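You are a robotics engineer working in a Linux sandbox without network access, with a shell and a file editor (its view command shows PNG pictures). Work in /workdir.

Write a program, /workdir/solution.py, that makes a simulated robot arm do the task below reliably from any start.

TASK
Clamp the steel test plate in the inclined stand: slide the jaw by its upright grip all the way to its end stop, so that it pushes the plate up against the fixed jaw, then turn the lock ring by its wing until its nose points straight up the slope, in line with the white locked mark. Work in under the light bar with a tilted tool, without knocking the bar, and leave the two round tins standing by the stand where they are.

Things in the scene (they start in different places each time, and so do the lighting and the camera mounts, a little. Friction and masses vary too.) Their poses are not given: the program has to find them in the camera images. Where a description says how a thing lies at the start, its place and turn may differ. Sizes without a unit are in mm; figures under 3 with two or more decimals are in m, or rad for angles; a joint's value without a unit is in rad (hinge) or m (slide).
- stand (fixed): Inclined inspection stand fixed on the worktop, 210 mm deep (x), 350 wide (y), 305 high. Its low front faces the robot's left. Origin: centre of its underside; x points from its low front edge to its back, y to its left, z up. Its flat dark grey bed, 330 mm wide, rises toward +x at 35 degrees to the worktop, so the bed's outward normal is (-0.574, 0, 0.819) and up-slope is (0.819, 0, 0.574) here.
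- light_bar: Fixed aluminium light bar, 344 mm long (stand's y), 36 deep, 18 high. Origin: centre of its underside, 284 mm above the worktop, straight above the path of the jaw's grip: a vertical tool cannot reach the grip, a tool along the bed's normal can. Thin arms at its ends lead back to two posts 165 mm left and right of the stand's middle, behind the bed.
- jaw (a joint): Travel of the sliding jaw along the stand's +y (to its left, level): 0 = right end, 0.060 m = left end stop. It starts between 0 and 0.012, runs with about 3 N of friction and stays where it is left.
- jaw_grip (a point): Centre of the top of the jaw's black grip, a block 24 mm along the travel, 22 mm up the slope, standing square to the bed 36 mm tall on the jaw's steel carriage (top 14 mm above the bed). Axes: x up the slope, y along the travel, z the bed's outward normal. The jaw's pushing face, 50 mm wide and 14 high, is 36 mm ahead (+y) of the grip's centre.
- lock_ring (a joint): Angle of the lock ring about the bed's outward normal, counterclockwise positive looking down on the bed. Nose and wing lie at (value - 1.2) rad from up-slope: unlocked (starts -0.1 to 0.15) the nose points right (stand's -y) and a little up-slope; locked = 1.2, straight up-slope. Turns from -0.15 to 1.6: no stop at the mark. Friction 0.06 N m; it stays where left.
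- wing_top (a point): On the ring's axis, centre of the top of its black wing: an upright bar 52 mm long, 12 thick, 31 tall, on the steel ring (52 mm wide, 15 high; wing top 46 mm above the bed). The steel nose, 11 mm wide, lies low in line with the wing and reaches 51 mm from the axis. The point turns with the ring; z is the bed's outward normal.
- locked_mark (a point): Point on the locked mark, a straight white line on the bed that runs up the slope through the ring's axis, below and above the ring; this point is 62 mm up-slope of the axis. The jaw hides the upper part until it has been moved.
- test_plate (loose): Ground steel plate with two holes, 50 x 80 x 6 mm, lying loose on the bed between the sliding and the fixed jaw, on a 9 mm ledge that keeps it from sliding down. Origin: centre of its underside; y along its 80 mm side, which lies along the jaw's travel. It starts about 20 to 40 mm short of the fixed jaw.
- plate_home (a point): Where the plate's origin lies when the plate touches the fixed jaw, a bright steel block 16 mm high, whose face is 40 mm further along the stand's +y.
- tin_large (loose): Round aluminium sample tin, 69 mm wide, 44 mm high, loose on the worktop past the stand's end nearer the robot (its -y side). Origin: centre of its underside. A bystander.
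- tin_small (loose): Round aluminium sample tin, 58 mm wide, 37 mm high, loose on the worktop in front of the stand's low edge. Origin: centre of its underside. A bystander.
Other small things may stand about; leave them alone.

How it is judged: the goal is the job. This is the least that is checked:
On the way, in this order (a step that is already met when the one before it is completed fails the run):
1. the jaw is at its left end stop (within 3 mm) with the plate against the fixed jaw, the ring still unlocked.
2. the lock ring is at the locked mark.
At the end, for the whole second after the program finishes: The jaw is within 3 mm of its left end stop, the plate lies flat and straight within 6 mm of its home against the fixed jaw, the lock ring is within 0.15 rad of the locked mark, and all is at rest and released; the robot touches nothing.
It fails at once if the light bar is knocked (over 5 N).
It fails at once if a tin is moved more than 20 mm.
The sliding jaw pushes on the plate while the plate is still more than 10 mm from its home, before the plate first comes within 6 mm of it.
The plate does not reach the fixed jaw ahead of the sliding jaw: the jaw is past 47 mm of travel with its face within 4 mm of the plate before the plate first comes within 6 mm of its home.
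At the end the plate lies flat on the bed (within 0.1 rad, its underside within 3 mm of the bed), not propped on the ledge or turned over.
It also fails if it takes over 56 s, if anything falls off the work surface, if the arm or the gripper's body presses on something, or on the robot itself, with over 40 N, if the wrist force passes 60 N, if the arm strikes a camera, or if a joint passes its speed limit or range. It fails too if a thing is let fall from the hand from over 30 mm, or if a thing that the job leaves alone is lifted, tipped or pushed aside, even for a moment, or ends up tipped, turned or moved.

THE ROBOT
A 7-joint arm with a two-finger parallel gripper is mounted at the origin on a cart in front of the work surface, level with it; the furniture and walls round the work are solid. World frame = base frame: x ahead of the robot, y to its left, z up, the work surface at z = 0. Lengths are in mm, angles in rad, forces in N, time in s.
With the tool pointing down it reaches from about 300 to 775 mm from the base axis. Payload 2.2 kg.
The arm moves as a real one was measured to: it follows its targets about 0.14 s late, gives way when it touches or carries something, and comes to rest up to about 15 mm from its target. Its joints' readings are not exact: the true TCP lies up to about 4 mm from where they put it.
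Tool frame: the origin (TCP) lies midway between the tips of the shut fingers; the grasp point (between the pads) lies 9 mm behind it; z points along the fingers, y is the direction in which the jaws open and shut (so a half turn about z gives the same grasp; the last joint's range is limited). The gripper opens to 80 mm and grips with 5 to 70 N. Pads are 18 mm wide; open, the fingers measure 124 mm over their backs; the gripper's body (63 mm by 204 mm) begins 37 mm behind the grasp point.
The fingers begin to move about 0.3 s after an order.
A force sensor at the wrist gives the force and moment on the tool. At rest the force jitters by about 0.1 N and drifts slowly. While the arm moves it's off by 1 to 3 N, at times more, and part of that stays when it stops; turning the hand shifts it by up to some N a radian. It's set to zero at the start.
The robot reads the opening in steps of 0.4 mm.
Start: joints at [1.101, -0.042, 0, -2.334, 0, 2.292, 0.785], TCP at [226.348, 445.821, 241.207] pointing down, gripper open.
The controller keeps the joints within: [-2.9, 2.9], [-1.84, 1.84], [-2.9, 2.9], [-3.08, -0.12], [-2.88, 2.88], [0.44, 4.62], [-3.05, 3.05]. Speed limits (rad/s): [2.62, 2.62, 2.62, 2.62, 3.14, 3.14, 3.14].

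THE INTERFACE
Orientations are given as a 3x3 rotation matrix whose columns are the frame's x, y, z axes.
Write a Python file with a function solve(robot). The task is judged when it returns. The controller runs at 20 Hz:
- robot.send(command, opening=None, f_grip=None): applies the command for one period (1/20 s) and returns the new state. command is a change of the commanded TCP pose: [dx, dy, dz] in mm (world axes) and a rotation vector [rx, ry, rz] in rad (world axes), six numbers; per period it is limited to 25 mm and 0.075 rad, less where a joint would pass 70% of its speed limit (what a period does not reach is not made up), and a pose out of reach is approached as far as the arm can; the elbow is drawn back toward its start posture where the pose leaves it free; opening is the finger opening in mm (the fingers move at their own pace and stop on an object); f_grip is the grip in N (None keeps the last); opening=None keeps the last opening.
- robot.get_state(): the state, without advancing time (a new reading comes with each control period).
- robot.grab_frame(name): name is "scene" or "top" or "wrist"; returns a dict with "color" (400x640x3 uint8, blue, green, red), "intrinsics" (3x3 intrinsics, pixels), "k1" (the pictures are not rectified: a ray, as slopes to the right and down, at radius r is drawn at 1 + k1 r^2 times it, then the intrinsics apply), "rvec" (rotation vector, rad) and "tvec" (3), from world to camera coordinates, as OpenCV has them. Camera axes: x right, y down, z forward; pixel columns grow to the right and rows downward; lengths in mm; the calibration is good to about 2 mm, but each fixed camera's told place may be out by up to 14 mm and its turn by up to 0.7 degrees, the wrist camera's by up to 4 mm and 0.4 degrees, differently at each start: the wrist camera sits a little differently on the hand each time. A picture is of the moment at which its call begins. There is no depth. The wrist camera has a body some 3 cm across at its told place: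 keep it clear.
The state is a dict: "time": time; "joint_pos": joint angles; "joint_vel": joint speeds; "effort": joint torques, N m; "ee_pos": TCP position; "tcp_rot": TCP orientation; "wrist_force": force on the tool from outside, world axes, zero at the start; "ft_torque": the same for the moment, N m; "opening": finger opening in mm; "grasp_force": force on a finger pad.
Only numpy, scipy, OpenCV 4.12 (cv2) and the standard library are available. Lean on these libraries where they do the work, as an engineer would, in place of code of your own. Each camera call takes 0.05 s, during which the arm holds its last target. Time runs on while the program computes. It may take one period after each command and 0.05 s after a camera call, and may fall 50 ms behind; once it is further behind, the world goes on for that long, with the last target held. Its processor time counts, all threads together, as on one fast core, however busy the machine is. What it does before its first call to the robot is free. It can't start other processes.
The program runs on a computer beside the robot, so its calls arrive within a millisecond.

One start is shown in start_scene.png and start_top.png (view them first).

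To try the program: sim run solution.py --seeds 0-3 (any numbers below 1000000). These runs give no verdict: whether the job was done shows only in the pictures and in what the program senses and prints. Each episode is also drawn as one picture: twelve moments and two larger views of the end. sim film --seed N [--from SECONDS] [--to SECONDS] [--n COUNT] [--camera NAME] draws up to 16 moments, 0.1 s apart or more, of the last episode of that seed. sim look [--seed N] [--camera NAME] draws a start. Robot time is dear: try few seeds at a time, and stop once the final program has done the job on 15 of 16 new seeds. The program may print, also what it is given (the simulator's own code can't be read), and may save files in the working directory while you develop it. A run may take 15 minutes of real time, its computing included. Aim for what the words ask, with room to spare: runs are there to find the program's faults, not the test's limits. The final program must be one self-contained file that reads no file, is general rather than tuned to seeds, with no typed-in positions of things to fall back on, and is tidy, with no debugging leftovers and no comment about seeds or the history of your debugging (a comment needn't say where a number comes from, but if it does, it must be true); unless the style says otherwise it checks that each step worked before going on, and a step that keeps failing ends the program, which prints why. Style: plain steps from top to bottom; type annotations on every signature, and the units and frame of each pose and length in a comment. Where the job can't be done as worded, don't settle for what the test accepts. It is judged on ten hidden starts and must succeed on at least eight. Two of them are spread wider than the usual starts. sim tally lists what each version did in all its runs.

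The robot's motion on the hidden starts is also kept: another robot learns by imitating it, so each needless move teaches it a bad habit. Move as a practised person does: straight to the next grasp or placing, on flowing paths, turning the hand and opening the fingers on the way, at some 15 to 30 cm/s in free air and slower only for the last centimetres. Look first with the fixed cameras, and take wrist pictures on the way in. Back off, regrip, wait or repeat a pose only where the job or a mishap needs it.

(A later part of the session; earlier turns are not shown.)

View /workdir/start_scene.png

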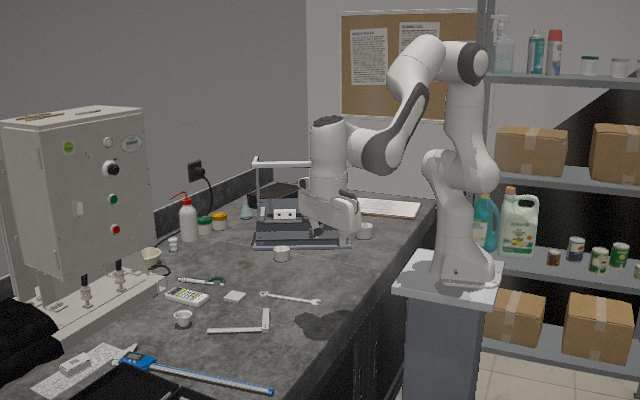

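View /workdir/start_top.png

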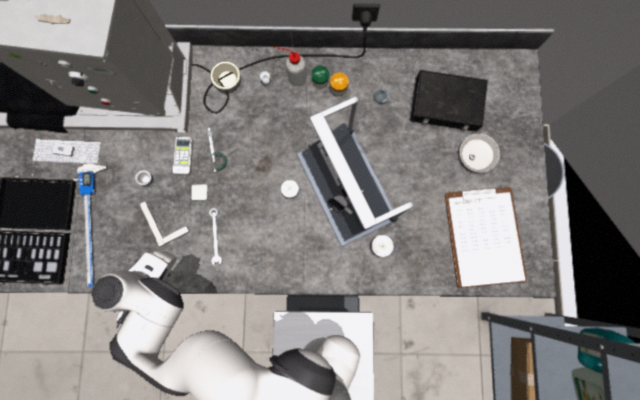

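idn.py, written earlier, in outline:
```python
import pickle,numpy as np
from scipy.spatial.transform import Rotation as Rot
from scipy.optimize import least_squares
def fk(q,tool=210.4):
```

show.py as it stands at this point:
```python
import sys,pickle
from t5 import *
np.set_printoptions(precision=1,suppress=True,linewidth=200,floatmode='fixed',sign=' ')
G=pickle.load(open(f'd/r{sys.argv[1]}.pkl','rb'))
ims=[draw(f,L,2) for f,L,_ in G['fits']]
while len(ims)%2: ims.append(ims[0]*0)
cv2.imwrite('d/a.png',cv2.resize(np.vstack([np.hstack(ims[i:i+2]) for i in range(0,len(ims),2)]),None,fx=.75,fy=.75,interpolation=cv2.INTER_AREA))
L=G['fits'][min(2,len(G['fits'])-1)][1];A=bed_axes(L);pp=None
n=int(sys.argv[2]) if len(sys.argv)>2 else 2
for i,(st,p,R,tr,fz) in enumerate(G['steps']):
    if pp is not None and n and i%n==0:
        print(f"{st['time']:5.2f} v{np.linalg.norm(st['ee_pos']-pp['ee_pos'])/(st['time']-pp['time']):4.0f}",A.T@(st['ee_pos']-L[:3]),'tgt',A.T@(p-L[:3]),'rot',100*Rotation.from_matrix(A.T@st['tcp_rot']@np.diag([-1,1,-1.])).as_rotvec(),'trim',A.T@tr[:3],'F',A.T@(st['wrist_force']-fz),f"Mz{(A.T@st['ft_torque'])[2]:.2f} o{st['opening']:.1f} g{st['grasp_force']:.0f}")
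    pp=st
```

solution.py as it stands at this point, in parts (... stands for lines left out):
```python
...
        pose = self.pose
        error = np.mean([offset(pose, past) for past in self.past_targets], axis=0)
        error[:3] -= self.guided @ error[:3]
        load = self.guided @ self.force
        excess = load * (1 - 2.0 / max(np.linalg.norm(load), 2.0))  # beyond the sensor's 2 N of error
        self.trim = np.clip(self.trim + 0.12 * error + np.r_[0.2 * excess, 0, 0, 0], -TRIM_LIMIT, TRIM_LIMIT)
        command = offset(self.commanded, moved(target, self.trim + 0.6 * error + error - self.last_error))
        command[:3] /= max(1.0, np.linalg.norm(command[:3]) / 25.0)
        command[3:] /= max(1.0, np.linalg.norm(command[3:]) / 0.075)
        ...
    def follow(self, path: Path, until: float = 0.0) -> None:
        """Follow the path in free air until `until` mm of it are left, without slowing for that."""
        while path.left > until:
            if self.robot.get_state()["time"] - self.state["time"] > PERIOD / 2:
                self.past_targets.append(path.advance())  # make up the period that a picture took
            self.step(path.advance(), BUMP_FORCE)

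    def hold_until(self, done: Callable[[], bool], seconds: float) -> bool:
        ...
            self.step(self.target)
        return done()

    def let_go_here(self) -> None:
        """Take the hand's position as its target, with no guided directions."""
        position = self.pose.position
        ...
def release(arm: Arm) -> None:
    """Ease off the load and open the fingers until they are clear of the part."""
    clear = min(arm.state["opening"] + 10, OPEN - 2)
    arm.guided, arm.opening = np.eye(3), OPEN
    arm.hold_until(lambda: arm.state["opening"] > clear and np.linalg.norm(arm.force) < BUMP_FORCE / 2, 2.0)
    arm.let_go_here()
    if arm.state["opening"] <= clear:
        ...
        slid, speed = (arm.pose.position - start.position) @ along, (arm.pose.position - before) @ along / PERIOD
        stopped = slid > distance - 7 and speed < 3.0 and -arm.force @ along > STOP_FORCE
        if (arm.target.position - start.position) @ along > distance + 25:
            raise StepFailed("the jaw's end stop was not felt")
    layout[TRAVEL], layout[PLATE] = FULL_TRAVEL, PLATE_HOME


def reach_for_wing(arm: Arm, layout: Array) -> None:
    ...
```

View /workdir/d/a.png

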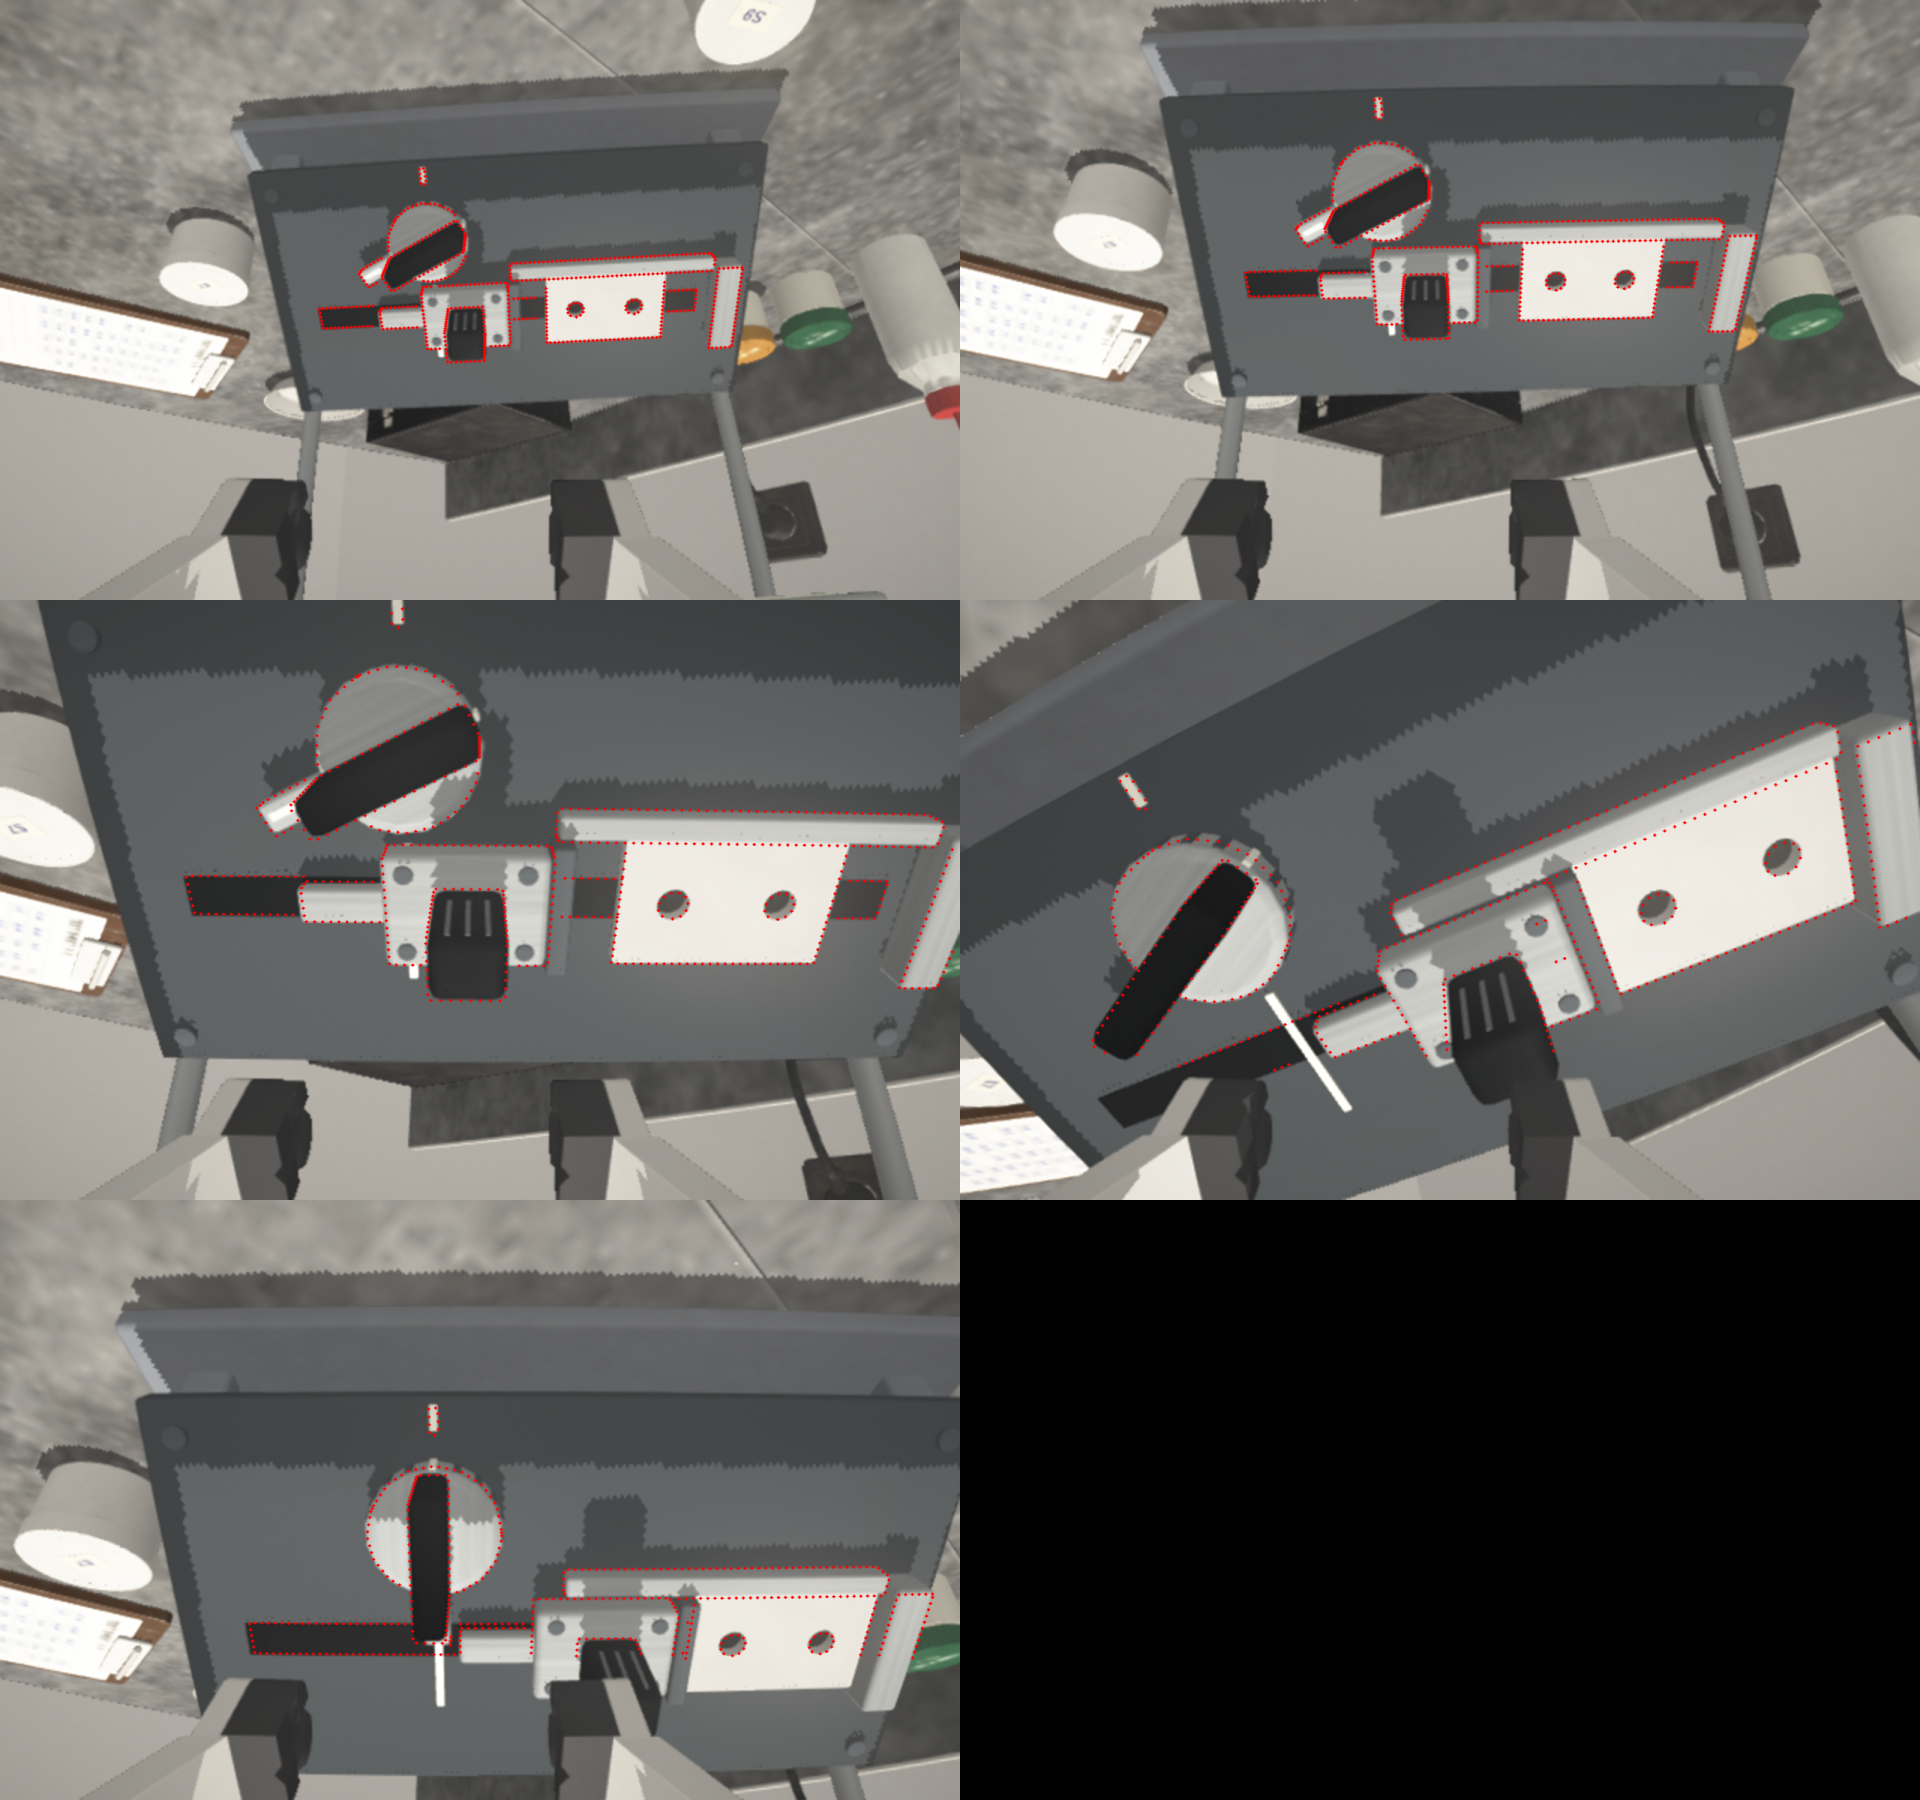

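```bash
cd /workdir; python3 - <<'E'
s=open('solution.py').read()
s=s.replace('''            if self.robot.get_state()["time"] - self.state["time"] > PERIOD / 2:
                self.past_targets.append(path.advance())  # make up the period that a picture took
''','''            earlier, self.state = self.state, self.robot.get_state()
            if self.state["time"] - earlier["time"] > PERIOD / 2:  # make up the period a picture took
                self.past_targets.append(self.target)
                path.advance()
''')
s=s.replace('''    def let_go_here(self)''','''    def stop_pushing(self, direction: Array) -> None:
        """Draw the command back along this world unit vector to where the hand really is."""
        lead = offset(self.pose, self.target)[:3] @ direction
        self.target = Pose(self.target.position - lead * direction, self.target.turn)
        self.past_targets.extend([self.target] * LAG_WINDOW)
        self.trim[:3] -= (self.trim[:3] @ direction) * direction

    def let_go_here(self)''')
s=s.replace('''was not felt")
''','''was not felt")
    arm.stop_pushing(along)
''')
s=s.replace('''    arm.guided, arm.opening = np.eye(3), OPEN
''','''    arm.guided, arm.opening = np.eye(3), OPEN
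''')
s=s.replace("0.6 * error + error - self.last_error))","0.6 * error + change))").replace('''        load = self.guided @ self.force
''','''        change = error - self.last_error
        change[:3] -= self.guided @ change[:3]
        load = self.guided @ self.force
''')
open('solution.py','w').write(s)
E
cat > clear.py <<'E'
import sys,pickle
from solution import *
from idn import fk
def boxd(P,c,h): return np.linalg.norm(np.maximum(abs(P-c)-h,0),axis=-1)
for k in sys.argv[1:]:
    G=pickle.load(open(f'd/r{k}.pkl','rb'));L=G['fits'][2][1];S=rotation(0,0,L[YAW]);A=bed_axes(L)
    o=L[:3]*[1,1,0]-S@[29,0,0];out=[]
    body=box(np.linspace(-32,32,5),np.linspace(-102,102,21),np.linspace(-115,-46,6))
    for st,*_ in G['steps']:
        p,R=st['ee_pos'],st['tcp_rot'];_,J,O=fk(st['joint_pos'],219.4)
        d=lambda P:boxd((np.atleast_2d(P)-o)@S,np.array([0,0,293]),np.array([18,172,9])).min()
        u=np.linspace(0,1,15)[:,None]
        B=p+body@R.T
        out.append((d(B),d(p-R[:,2]*(115+u*150))-48,d(O[4]+(u-.5)*140*J[3:,5])-50,d(O[4]+u*(O[3]-O[4]))-65,B[:,2].min(),((p-L[:3])@A)[2]))
    Q=np.array([s[0]['joint_pos'] for s in G['steps']]);T=np.array([s[0]['time'] for s in G['steps']]);P=np.array([s[0]['ee_pos'] for s in G['steps']])
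    print(k,'bar: hand,flange,wrist,forearm | body z, tcp z',np.min(out,0).round(),'q',Q.min(0)[3:].round(1),Q.max(0)[3:].round(1),'vmax',round((np.linalg.norm(np.diff(P,axis=0),axis=1)/np.diff(T)).max()))
E
cat solution.py harness.txt > dev.py; sim run dev.py --seeds 2-5; python3 clear.py 1 2 3 4 5; python3 show.py 3 | awk '$1>1.8'
```

View /workdir/d/a.png

```text
seed 2: ran (11.81 s, 0.06 s of it while the program computed)
  peaks (forces smoothed over 0.04 s; joint_speed as a share of its limit): {'wrist_N': 9.0, 'joint_speed': 0.48}
  printed:
    The plate is clamped and the ring is locked.
    rough [532.961  14.419  96.     -1.257]
    1.71 [524.824   6.629  98.016  -1.245  -0.      0.001   2.818  -1.058  69.144] [0.8  0.86 0.97 1.  ]
    2.01 [523.615   8.409  97.375  -1.248  -0.      0.      3.182  -1.04   69.202] [0.73 0.98 0.99 1.  ]
    2.46 [522.684   9.897  96.603  -1.248  -0.001   0.001   3.241  -1.058  69.434] [0.81 0.94 1.   1.  ]
    6.11 [520.18   10.289  97.746  -1.259  -0.      0.001  59.288  -1.061  94.598] [0.77 0.87 0.86 1.  ]
    10.46 [522.763   9.887  97.799  -1.253   0.      0.001  58.936  -0.029  95.148] [0.78 0.69 0.94 0.79]
    log 5
seed 3: ran (12.9 s)
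  peaks (forces smoothed over 0.04 s; joint_speed as a share of its limit): {'wrist_N': 13.05, 'joint_speed': 0.49}
  printed:
    The plate is clamped and the ring is locked.
    rough [ 547.368 -198.593   96.      -1.012]
    2.55 [ 546.531 -189.279   95.086   -0.997   -0.      -0.001    9.929   -1.136   63.735] [0.68 0.89 0.93 1.  ]
    2.9 [ 546.294 -187.923   94.861   -0.998   -0.      -0.002    9.794   -1.142   63.583] [0.76 0.92 0.94 0.99]
    3.3 [ 545.875 -186.599   95.637   -1.      -0.001   -0.002   10.198   -1.143   63.828] [0.76 0.9  0.93 0.92]
    7.0 [ 545.747 -186.885   96.426   -0.998    0.      -0.003   59.866   -1.138   94.649] [0.66 0.88 0.82 0.98]
    11.55 [ 546.481 -186.58    96.497   -0.996    0.      -0.002   58.23    -0.018   93.14 ] [0.61 0.69 0.93 0.72]
    log 3
seed 4: ran (12.11 s, 0.06 s of it while the program computed)
  peaks (forces smoothed over 0.04 s; joint_speed as a share of its limit): {'wrist_N': 8.58, 'joint_speed': 0.48}
  printed:
    The plate is clamped and the ring is locked.
    rough [584.961  58.419  96.     -1.257]
    1.71 [600.685  52.784  92.596  -1.245  -0.001  -0.001   4.741  -1.14   62.768] [0.75 0.95 0.9  1.  ]
    2.01 [599.557  53.657  92.877  -1.247  -0.001  -0.001   4.955  -1.146  62.871] [0.82 0.94 0.94 1.  ]
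    2.41 [598.577  55.375  92.739  -1.248  -0.001  -0.003   5.53   -1.156  62.983] [0.84 0.93 0.97 1.  ]
    6.16 [597.768  55.834  93.322  -1.246   0.     -0.002  60.33   -1.177  94.786] [0.72 0.89 0.9  1.  ]
    10.76 [599.64   54.781  92.951  -1.243  -0.     -0.002  58.835  -0.013  94.708] [0.82 0.68 0.94 0.77]
    log 2
seed 5: ran (12.53 s, 0.13 s of it while the program computed)
  peaks (forces smoothed over 0.04 s; joint_speed as a share of its limit): {'wrist_N': 9.85, 'joint_speed': 0.46}
  printed:
    The plate is clamped and the ring is locked.
    rough [622.864 -72.888  96.     -1.187]
    2.25 [628.395 -70.745  92.26   -1.15   -0.001   0.001   6.814  -1.078  62.922] [0.67 0.85 0.96 1.  ]
    2.68 [627.358 -69.633  92.014  -1.152  -0.      0.      7.325  -1.06   62.993] [0.86 0.92 0.99 1.  ]
    3.08 [626.766 -68.268  92.071  -1.152  -0.      0.      7.636  -1.068  63.179] [0.85 0.93 0.97 1.  ]
    6.73 [627.198 -67.977  93.072  -1.155   0.     -0.001  60.02   -1.078  94.902] [0.76 0.69 0.91 1.  ]
    11.18 [627.088 -68.333  92.569  -1.152  -0.     -0.     58.631  -0.023  94.851] [0.82 0.59 0.96 0.77]
    log 4
seed 2 drawn, picture: /workdir/pics/film_10_2.png
seed 3 drawn, picture: /workdir/pics/film_10_3.png
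seed 4 drawn, picture: /workdir/pics/film_10_4.png
seed 5 drawn, picture: /workdir/pics/film_10_5.png
4 run
1 bar: hand,flange,wrist,forearm | body z, tcp z [19. 35.  9. 10. 66. 28.] q [-2.6 -1.6  2.  -0.4] [-2.1  0.   2.8  1. ] vmax 322
2 bar: hand,flange,wrist,forearm | body z, tcp z [19. 38.  7. 10. 63. 31.] q [-2.3 -0.9  1.9 -0.2] [-2.   0.   2.5  1. ] vmax 305
3 bar: hand,flange,wrist,forearm | body z, tcp z [17. 36.  8.  6. 66. 28.] q [-2.8 -1.8  2.  -0.4] [-2.3  0.   2.8  1.1] vmax 257
4 bar: hand,flange,wrist,forearm | body z, tcp z [19. 38.  9. 14. 64. 30.] q [-2.3 -1.1  1.9 -0.3] [-2.   0.   2.7  0.9] vmax 370
5 bar: hand,flange,wrist,forearm | body z, tcp z [19. 36. 10.  5. 68. 30.] q [-2.5 -1.1  1.9 -0.1] [-2.3  0.   2.5  1.1] vmax 278
 1.90 v 242 [-181.9   -5.1  364.8] tgt [-155.1  -10.9  345.0] rot [ -9.0   5.3 -25.7] trim [ 2.1 -8.0  3.8] F [-0.4 -0.6 -2.5] Mz-0.07 o48.2 g0
 2.00 v 239 [-162.5   -9.1  351.7] tgt [-136.3  -15.1  330.7] rot [ -6.9   1.9 -20.2] trim [ 1.5 -7.8  3.8] F [-0.4 -0.0  1.8] Mz-0.04 o48.2 g0
 2.10 v 243 [-143.6  -13.8  337.2] tgt [-118.1  -19.0  315.6] rot [ -5.3  -1.3 -15.1] trim [ 0.9 -7.7  3.9] F [-0.4 -1.7  1.2] Mz-0.03 o48.2 g0
 2.20 v 238 [-125.4  -18.1  322.2] tgt [-100.6  -22.6  299.6] rot [ -3.7  -4.0 -10.7] trim [ 0.3 -7.4  4.0] F [-0.5  0.3  0.0] Mz-0.03 o48.2 g0
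 2.30 v 236 [-107.9  -22.4  306.8] tgt [-83.9 -26.0 282.7] rot [-2.3 -6.2 -7.1] trim [-0.1 -7.1  4.1] F [ 1.0  1.4 -1.1] Mz-0.01 o48.2 g0
 2.40 v 231 [-90.8 -27.4 292.0] tgt [-68.2 -29.1 264.8] rot [-0.9 -7.8 -4.6] trim [-0.6 -6.7  4.2] F [ 1.8 -0.7  2.1] Mz0.01 o48.2 g0
 2.50 v 224 [-74.4 -32.6 277.5] tgt [-53.8 -31.8 245.8] rot [ 0.3 -8.9 -3.1] trim [-1.0 -5.8  3.7] F [ 0.6 -1.6 -0.6] Mz0.01 o48.2 g0
 2.65 v 209 [-56.3 -39.8 252.3] tgt [-36.9 -32.9 216.4] rot [ 0.8 -9.1 -2.2] trim [-1.5 -4.3  2.7] F [-1.2  0.8 -1.8] Mz-0.01 o48.2 g0
 2.75 v 208 [-46.7 -40.4 234.9] tgt [-27.7 -33.1 195.7] rot [ 1.3 -9.5 -0.9] trim [-1.1 -2.2  1.2] F [-0.1  0.4  0.4] Mz0.01 o48.2 g0
 2.85 v 247 [-35.0 -39.9 214.1] tgt [-19.9 -33.2 173.9] rot [ 1.3 -9.4 -0.1] trim [-0.4 -0.4 -0.6] F [ 1.0  0.6 -0.4] Mz0.03 o48.2 g0
 3.00 v 239 [-21.4 -38.9 180.3] tgt [-11.1 -33.3 140.1] rot [ 0.3 -9.6  0.2] trim [-0.3  1.2 -2.1] F [-0.2 -0.9 -0.8] Mz-0.01 o48.2 g0
 3.10 v 231 [-16.6 -36.4 158.4] tgt [ -7.0 -33.3 117.6] rot [ 0.7 -9.9  0.6] trim [-0.1  2.4 -3.4] F [-2.2 -2.3  0.6] Mz0.01 o48.2 g0
 3.20 v 253 [-11.4 -36.4 134.1] tgt [ -4.1 -33.2  97.3] rot [ 0.2 -9.8  0.4] trim [ 0.3  3.1 -4.6] F [-0.1 -1.1 -0.7] Mz0.00 o48.2 g0
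 3.30 v 231 [ -7.1 -36.1 110.6] tgt [ -2.3 -33.1  79.4] rot [-0.3 -9.8  0.5] trim [ 0.6  3.9 -5.1] F [ 0.6  0.1 -1.1] Mz-0.00 o48.2 g0
 3.45 v 171 [ -5.0 -34.2  81.9] tgt [ -0.9 -32.6  57.8] rot [-0.6 -9.7  0.6] trim [ 1.0  4.4 -5.2] F [-1.3 -1.0  0.2] Mz0.00 o48.2 g0
 3.55 v 155 [ -3.3 -33.3  66.2] tgt [ -0.4 -32.3  47.1] rot [ -0.6 -10.0   0.5] trim [ 1.5  4.6 -5.2] F [-1.5  0.1  1.0] Mz0.01 o48.2 g0
 3.65 v 130 [ -1.8 -33.4  52.5] tgt [ -0.2 -32.1  39.7] rot [-0.8 -9.9  0.4] trim [ 1.9  4.7 -4.9] F [ 0.9  0.1 -0.8] Mz-0.01 o48.2 g0
 3.75 v  90 [ -0.9 -33.1  42.5] tgt [ -0.1 -32.0  34.7] rot [-0.8 -9.9  0.5] trim [ 2.1  5.0 -4.4] F [-0.1 -0.5 -0.1] Mz-0.01 o48.2 g0
 3.85 v  59 [ -0.7 -32.0  36.0] tgt [ -0.0 -31.9  31.3] rot [ -0.7 -10.0   0.4] trim [ 2.2  5.2 -3.9] F [-0.1 -0.6 -0.6] Mz-0.01 o48.2 g0
 3.95 v  35 [ -0.6 -31.2  32.0] tgt [ -0.0 -31.8  29.0] rot [ -0.6 -10.0   0.4] trim [ 2.3  5.1 -3.5] F [ 0.0  0.1 -0.3] Mz-0.00 o48.2 g0
 4.05 v  19 [ -0.2 -30.9  29.8] tgt [ -0.0 -31.8  29.0] rot [ -0.5 -10.1   0.3] trim [ 2.4  4.9 -3.2] F [ 0.1 -0.4 -0.1] Mz0.01 o48.2 g0
 4.15 v   6 [  0.1 -31.0  28.9] tgt [ -0.0 -31.8  29.0] rot [ -0.4 -10.0   0.2] trim [ 2.5  4.7 -2.9] F [-0.1 -0.1 -0.4] Mz-0.01 o48.2 g0
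 4.25 v   3 [  0.1 -30.9  28.7] tgt [ -0.0 -31.8  29.0] rot [-0.2 -9.9  0.2] trim [ 2.4  4.5 -2.8] F [-0.2 -0.2 -0.0] Mz-0.00 o42.0 g0
 4.35 v   4 [ -0.2 -30.8  28.5] tgt [ -0.0 -31.8  29.0] rot [-0.0 -9.8  0.2] trim [ 2.4  4.2 -2.7] F [-0.0 -0.3 -0.3] Mz0.01 o32.1 g0
 4.45 v   3 [ -0.5 -30.8  28.2] tgt [ -0.0 -31.8  29.0] rot [ 0.1 -9.6  0.1] trim [ 2.4  4.0 -2.7] F [-0.4 -1.7  4.4] Mz-0.06 o23.7 g40
 4.55 v   5 [ -0.5 -30.4  28.2] tgt [ -0.0 -28.1  29.0] rot [ 0.2 -9.6  0.1] trim [ 2.5  3.7 -1.2] F [ 0.7 -2.7  6.9] Mz-0.01 o23.7 g40
 4.65 v  10 [ -0.5 -29.5  28.4] tgt [ -0.0 -19.8  29.0] rot [ 0.3 -9.6  0.1] trim [ 2.6  3.7  0.0] F [ 0.1 -2.7  0.0] Mz0.00 o23.7 g40
 4.75 v  31 [ -0.5 -27.3  28.4] tgt [ -0.0 -10.8  29.0] rot [  0.1 -10.0  -0.0] trim [ 2.6  4.2 -0.0] F [ 0.3 -3.4 -3.4] Mz0.07 o23.7 g40
 4.85 v  79 [ -0.4 -20.5  28.4] tgt [-0.0 -1.8 29.0] rot [  0.1 -10.0  -0.2] trim [ 2.6  5.3 -0.8] F [-1.4 -3.4 -3.8] Mz0.16 o23.7 g40
 4.95 v 103 [ -0.3 -10.5  28.4] tgt [-0.0  5.8 29.0] rot [  0.2 -10.1  -0.1] trim [ 2.4  6.5 -1.3] F [-0.1 -5.2  1.8] Mz0.15 o23.7 g40
 5.05 v  81 [-0.2 -1.8 28.4] tgt [-0.0 11.1 29.0] rot [  0.2 -10.2  -0.1] trim [ 2.4  7.4 -1.3] F [ 0.7 -4.4 -0.6] Mz0.13 o23.7 g40
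 5.15 v  60 [-0.2  4.7 28.4] tgt [-0.0 14.6 29.0] rot [  0.2 -10.2  -0.1] trim [ 2.4  8.2 -1.3] F [ 0.4 -3.9  0.6] Mz0.12 o23.7 g40
 5.25 v  44 [-0.2  9.4 28.4] tgt [-0.0 17.0 29.0] rot [  0.3 -10.1  -0.1] trim [ 2.4  8.9 -1.3] F [ 1.0 -4.4  0.4] Mz0.10 o23.7 g40
 5.35 v  32 [-0.1 12.8 28.4] tgt [  0.0  18.8  29.0] rot [  0.3 -10.1  -0.1] trim [ 2.4  9.6 -1.3] F [ 0.3 -3.6  1.0] Mz0.12 o23.7 g40
 5.45 v  24 [-0.1 15.4 28.4] tgt [  0.0  20.6  29.0] rot [  0.3 -10.0  -0.1] trim [ 2.4 10.2 -1.3] F [ 0.2 -4.0  1.2] Mz0.11 o23.7 g40
 5.55 v  21 [-0.1 17.4 28.4] tgt [  0.0  22.4  29.0] rot [  0.2 -10.0  -0.1] trim [ 2.4 10.8 -1.3] F [-0.1 -4.0  0.2] Mz0.11 o23.7 g40
 5.65 v   1 [-0.1 18.4 28.4] tgt [  0.0  24.2  29.0] rot [  0.0 -10.0  -0.1] trim [ 2.1 11.3 -0.1] F [ -1.4 -10.4   8.5] Mz-0.01 o23.7 g40
 5.75 v   4 [-0.0 18.2 28.3] tgt [  0.0  18.4  29.0] rot [ -0.1 -10.0  -0.1] trim [ 1.8 -3.2  2.7] F [-0.4 -2.9  5.6] Mz0.12 o23.7 g40
 5.85 v   0 [-0.0 18.2 28.3] tgt [  0.0  18.4  29.0] rot [ -0.1 -10.0  -0.1] trim [ 1.7 -3.9  4.0] F [-0.1 -2.1  4.0] Mz0.13 o23.7 g40
 5.95 v   0 [-0.1 18.2 28.3] tgt [  0.0  18.4  29.0] rot [ -0.1 -10.0  -0.1] trim [ 1.7 -4.3  4.9] F [ 0.1 -1.7  3.3] Mz0.14 o23.7 g40
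 6.05 v   0 [-0.0 18.2 28.3] tgt [  0.0  18.4  29.0] rot [ -0.1 -10.0  -0.1] trim [ 1.7 -4.5  5.2] F [ 0.2 -0.1 -0.1] Mz0.01 o29.9 g0
 6.15 v   0 [-0.0 18.2 28.3] tgt [-0.5 18.1 29.5] rot [ -0.1 -10.0  -0.1] trim [ 1.7 -4.2  5.8] F [-0.1  0.1 -0.1] Mz0.02 o39.4 g0
 6.25 v   0 [-0.1 18.2 28.4] tgt [-2.8 17.9 35.3] rot [ -0.1 -10.0  -0.1] trim [ 1.7 -4.2  5.9] F [ 0.2 -0.1 -0.1] Mz0.01 o46.7 g0
 6.35 v  26 [-1.0 18.1 29.7] tgt [-6.7 16.6 44.6] rot [ 0.0 -9.9 -0.0] trim [ 1.5 -4.2  6.5] F [-0.6  0.4 -0.8] Mz-0.00 o47.8 g0
 6.45 v  76 [-4.0 18.5 35.3] tgt [-11.0  14.2  53.6] rot [ 0.7 -9.6 -0.7] trim [ 1.2 -4.4  7.6] F [ 0.6  0.2 -1.2] Mz0.03 o47.8 g0
 6.55 v 104 [-7.5 17.5 44.3] tgt [-15.6  10.6  62.1] rot [ 1.2 -9.2 -4.7] trim [ 0.9 -4.8  8.9] F [-0.7 -0.0 -0.4] Mz0.04 o48.2 g0
 6.65 v 118 [-11.2  14.4  54.7] tgt [-20.4   5.9  69.8] rot [  1.1  -8.9 -11.0] trim [ 0.5 -5.4  9.9] F [-1.3  1.6 -0.4] Mz0.02 o48.2 g0
 6.75 v 120 [-16.4  10.0  64.7] tgt [-25.5  -0.1  76.5] rot [  1.2  -8.2 -19.8] trim [ 0.0 -6.0 10.4] F [ 0.2  2.2  1.1] Mz0.02 o48.2 g0
 6.85 v 113 [-21.9   3.8  72.6] tgt [-30.7  -7.2  81.7] rot [  1.0  -7.4 -30.4] trim [-0.4 -6.5 10.6] F [-0.8  0.3 -0.5] Mz0.02 o48.2 g0
 6.95 v 108 [-27.5  -3.4  78.6] tgt [-36.1 -15.4  84.8] rot [  0.8  -6.4 -42.1] trim [-0.6 -6.8 10.6] F [-0.9  0.7 -0.1] Mz0.01 o48.2 g0
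 7.10 v 101 [-36.7 -13.9  85.0] tgt [-43.5 -28.7  84.2] rot [  0.5  -5.4 -58.9] trim [-0.6 -6.9 10.5] F [-0.3  2.2  0.1] Mz0.02 o48.2 g0
 7.20 v 111 [-41.9 -22.7  85.9] tgt [-47.6 -36.8  79.6] rot [ -0.3  -4.8 -70.2] trim [-0.3 -7.2 10.1] F [-0.1 -0.1 -0.3] Mz0.01 o48.2 g0
 7.30 v 112 [-46.8 -32.7  83.3] tgt [-50.6 -43.2  72.2] rot [ -0.7  -3.6 -83.8] trim [ 0.0 -7.3  9.5] F [ 0.1  0.3 -0.6] Mz-0.04 o48.2 g0
 7.40 v 100 [-49.0 -41.8  79.4] tgt [-52.7 -47.6  63.2] rot [ -0.2  -2.6 -95.2] trim [ 0.4 -6.9  8.8] F [-0.9 -0.6 -0.5] Mz-0.03 o48.2 g0
 7.50 v  85 [-49.5 -49.2  74.5] tgt [-53.9 -50.5  53.5] rot [   0.0   -1.9 -104.0] trim [ 0.4 -6.2  7.6] F [ 2.0  1.7  0.1] Mz-0.03 o48.2 g0
 7.60 v 103 [-52.7 -55.1  67.4] tgt [-54.5 -52.0  44.3] rot [   0.1   -1.2 -109.8] trim [-0.0 -5.0  5.7] F [ 0.4 -0.9  0.6] Mz-0.02 o48.2 g0
 7.70 v 102 [-55.5 -58.1  58.0] tgt [-54.8 -52.6  38.0] rot [  -0.4   -0.7 -112.5] trim [ 0.0 -3.3  3.5] F [ 0.1 -0.9 -0.5] Mz-0.02 o48.2 g0
 7.80 v  96 [-55.6 -57.6  48.2] tgt [-54.8 -52.8  33.7] rot [  -0.6   -0.5 -113.7] trim [ 0.4 -1.7  1.6] F [ 1.4 -1.7 -0.4] Mz-0.02 o48.2 g0
 7.90 v  79 [-55.5 -56.6  39.8] tgt [-54.8 -52.8  30.7] rot [  -0.7   -0.3 -114.1] trim [ 0.6 -0.4  0.3] F [ 0.9 -0.8  0.8] Mz-0.01 o48.2 g0
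 8.00 v  52 [-55.7 -56.0  34.0] tgt [-54.8 -52.8  29.6] rot [  -0.8   -0.2 -114.0] trim [ 0.8  0.5 -0.4] F [ 0.1 -0.3 -0.2] Mz-0.01 o48.2 g0
 8.10 v  24 [-55.6 -55.1  31.1] tgt [-54.8 -52.8  29.6] rot [  -0.7   -0.1 -114.0] trim [ 1.0  1.2 -0.6] F [ 0.2  0.2 -0.5] Mz0.01 o48.2 g0
 8.20 v  10 [-55.3 -54.1  30.6] tgt [-54.8 -52.8  29.6] rot [  -0.5   -0.0 -113.9] trim [ 1.2  1.7 -0.7] F [ 0.1 -0.2 -0.3] Mz-0.00 o46.0 g0
 8.30 v   4 [-55.1 -53.6  30.7] tgt [-54.8 -52.8  29.6] rot [  -0.3    0.0 -113.9] trim [ 1.3  2.0 -0.9] F [ 0.3 -0.1  0.3] Mz-0.01 o37.2 g0
 8.40 v   1 [-55.0 -53.6  30.6] tgt [-54.8 -52.8  29.6] rot [  -0.3    0.1 -113.9] trim [ 1.3  2.1 -1.2] F [ 0.5 -0.2  0.0] Mz0.00 o27.4 g0
 8.50 v   2 [-55.0 -53.5  30.6] tgt [-54.8 -52.8  29.6] rot [  -0.2    0.2 -113.8] trim [ 1.4  2.3 -1.4] F [ 0.4 -0.2 -0.1] Mz0.01 o17.5 g0
 8.60 v   2 [-54.9 -53.3  30.6] tgt [-54.8 -52.8  29.6] rot [  -0.1    0.3 -113.8] trim [ 1.4  2.3 -1.4] F [-0.1 -1.0  1.8] Mz0.01 o11.7 g40
 8.70 v   0 [-55.0 -53.3  30.5] tgt [-54.8 -52.8  29.6] rot [  -0.1    0.4 -113.8] trim [ 1.5  2.1 -1.1] F [ 1.2 -2.1  4.9] Mz-0.01 o11.7 g40
 8.80 v   0 [-55.0 -53.3  30.5] tgt [-54.8 -52.8  29.6] rot [   0.1    0.5 -113.1] trim [ 1.9  1.5  0.4] F [ 1.9 -2.9  7.0] Mz-0.09 o11.7 g40
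 8.90 v   1 [-54.9 -53.2  30.5] tgt [-54.8 -52.8  29.6] rot [   0.1    0.5 -109.0] trim [ 2.4  0.7  2.3] F [ 2.2 -1.9  4.1] Mz-0.08 o11.7 g40
 9.00 v   2 [-54.8 -53.2  30.5] tgt [-54.8 -52.8  29.6] rot [   0.2    0.5 -102.0] trim [ 2.9  0.4  3.3] F [ 2.4 -1.0  3.2] Mz-0.08 o11.7 g40
 9.10 v   2 [-54.6 -53.1  30.5] tgt [-54.8 -52.8  29.6] rot [  0.2   0.5 -92.8] trim [ 3.2  0.3  3.9] F [ 1.6  0.5  2.7] Mz-0.09 o11.7 g40
 9.20 v   3 [-54.5 -53.0  30.6] tgt [-54.8 -52.8  29.6] rot [  0.3   0.4 -81.7] trim [ 3.5  0.3  4.2] F [ 1.4  0.1  1.5] Mz-0.08 o11.7 g40
 9.30 v   2 [-54.3 -52.8  30.6] tgt [-54.8 -52.8  29.6] rot [  0.3   0.4 -69.5] trim [ 3.5  0.3  4.2] F [ 1.9  0.2 -1.2] Mz-0.07 o11.7 g40
 9.40 v   3 [-54.1 -52.6  30.6] tgt [-54.8 -52.8  29.6] rot [  0.4   0.4 -56.8] trim [ 3.6  0.4  3.9] F [ 0.4  2.0 -4.9] Mz-0.09 o11.7 g40
 9.50 v   2 [-54.0 -52.4  30.6] tgt [-54.8 -52.8  29.6] rot [  0.4   0.3 -44.1] trim [ 3.7  0.9  2.6] F [ 2.1  2.5 -5.4] Mz-0.08 o11.7 g40
 9.60 v   2 [-53.9 -52.2  30.6] tgt [-54.8 -52.8  29.6] rot [  0.5   0.3 -32.1] trim [ 4.1  1.5  1.3] F [ 0.5  1.8 -3.5] Mz-0.06 o11.7 g40
 9.70 v   2 [-53.8 -52.0  30.6] tgt [-54.8 -52.8  29.6] rot [  0.5   0.2 -21.3] trim [ 4.1  1.8  0.7] F [ 0.1  1.4 -3.6] Mz-0.07 o11.7 g40
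 9.80 v   2 [-53.8 -51.8  30.6] tgt [-54.8 -52.8  29.6] rot [  0.5   0.2 -12.5] trim [ 4.2  2.1  0.1] F [-0.4  1.3 -2.1] Mz-0.04 o11.7 g40
 9.90 v   1 [-53.8 -51.7  30.6] tgt [-54.8 -52.8  29.6] rot [ 0.5  0.1 -6.1] trim [ 4.2  2.3 -0.2] F [ 0.6  1.2 -2.2] Mz-0.04 o11.7 g40
10.00 v   1 [-53.8 -51.6  30.6] tgt [-54.8 -52.8  29.6] rot [ 0.5  0.0 -2.6] trim [ 4.3  2.4 -0.3] F [-0.2  0.7 -1.8] Mz-0.03 o11.7 g40
10.10 v   0 [-53.8 -51.6  30.6] tgt [-54.8 -52.8  29.6] rot [ 0.4  0.0 -1.0] trim [ 4.3  2.4 -0.3] F [ 0.3  0.4  0.6] Mz-0.04 o11.7 g40
10.20 v   1 [-53.8 -51.6  30.5] tgt [-54.8 -52.8  29.6] rot [ 0.4  0.0 -0.2] trim [ 4.3  2.4 -0.3] F [ 0.8 -1.0  3.2] Mz-0.06 o11.7 g40
10.30 v   0 [-53.8 -51.6  30.5] tgt [-54.8 -52.8  29.6] rot [ 0.4  0.0 -0.0] trim [ 4.4  2.1  0.4] F [ 1.2 -2.0  5.5] Mz-0.04 o11.7 g40
10.40 v   3 [-53.9 -51.4  30.6] tgt [-54.8 -52.8  29.6] rot [ 0.5  0.1  0.2] trim [ 4.6  1.9  1.1] F [-0.1 -0.2 -0.1] Mz0.01 o17.9 g0
10.50 v   2 [-54.0 -51.2  30.6] tgt [-54.1 -51.3  31.8] rot [ 0.5  0.1  0.4] trim [ 3.8  0.3  0.1] F [ 0.2 -0.4  0.3] Mz0.01 o27.4 g0
10.60 v   7 [-54.3 -50.8  30.8] tgt [-54.7 -51.2  38.1] rot [ 0.5  0.2  0.4] trim [ 3.8  0.3  0.2] F [ 0.2 -0.5 -0.2] Mz-0.01 o37.6 g0
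10.70 v  29 [-54.8 -48.9  31.8] tgt [-55.9 -51.0  49.3] rot [ 0.3  0.6  0.4] trim [ 3.8  0.1  0.8] F [ 0.2 -0.2 -0.9] Mz0.01 o46.0 g0
10.80 v  70 [-55.0 -45.8  36.6] tgt [-57.9 -50.1  65.4] rot [ 0.3  0.9  0.3] trim [ 3.8 -0.6  2.2] F [-0.4 -0.3 -0.9] Mz-0.00 o47.8 g0
10.90 v 137 [-55.8 -43.5  48.3] tgt [-60.3 -48.5  82.2] rot [ 0.2  1.2  0.2] trim [ 3.7 -2.0  4.5] F [ 0.1 -0.9 -1.5] Mz0.01 o47.8 g0
11.00 v 188 [-56.5 -42.3  66.0] tgt [-62.8 -46.6  96.3] rot [ 0.4  1.0  0.2] trim [ 3.3 -3.7  6.8] F [ 0.9  1.1 -1.4] Mz0.02 o47.8 g0
11.10 v 189 [-58.1 -42.0  85.1] tgt [-65.0 -44.7 107.3] rot [ 0.5  0.4  0.1] trim [ 2.6 -5.2  8.3] F [ 0.2  0.4  0.3] Mz-0.01 o48.2 g0
11.20 v 153 [-61.0 -42.4 101.2] tgt [-66.6 -43.1 114.8] rot [ 0.6 -0.1  0.1] trim [ 1.7 -6.4  8.8] F [-0.5  1.0  1.6] Mz0.01 o48.2 g0
11.30 v  99 [-64.0 -43.0 112.1] tgt [-67.8 -41.9 119.8] rot [ 0.5 -0.3  0.2] trim [ 1.2 -7.1  8.5] F [-0.5 -0.6 -0.2] Mz0.01 o48.2 g0
11.40 v  55 [-66.1 -43.2 118.3] tgt [-68.6 -41.0 123.2] rot [ 0.3 -0.2  0.2] trim [ 0.8 -7.2  8.0] F [-0.5  0.1 -0.3] Mz0.02 o48.2 g0
11.50 v  31 [-67.5 -42.7 121.5] tgt [-69.2 -40.4 125.5] rot [ 0.2 -0.1  0.2] trim [ 0.6 -7.1  7.6] F [-0.1 -0.2  0.0] Mz-0.01 o48.2 g0
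```

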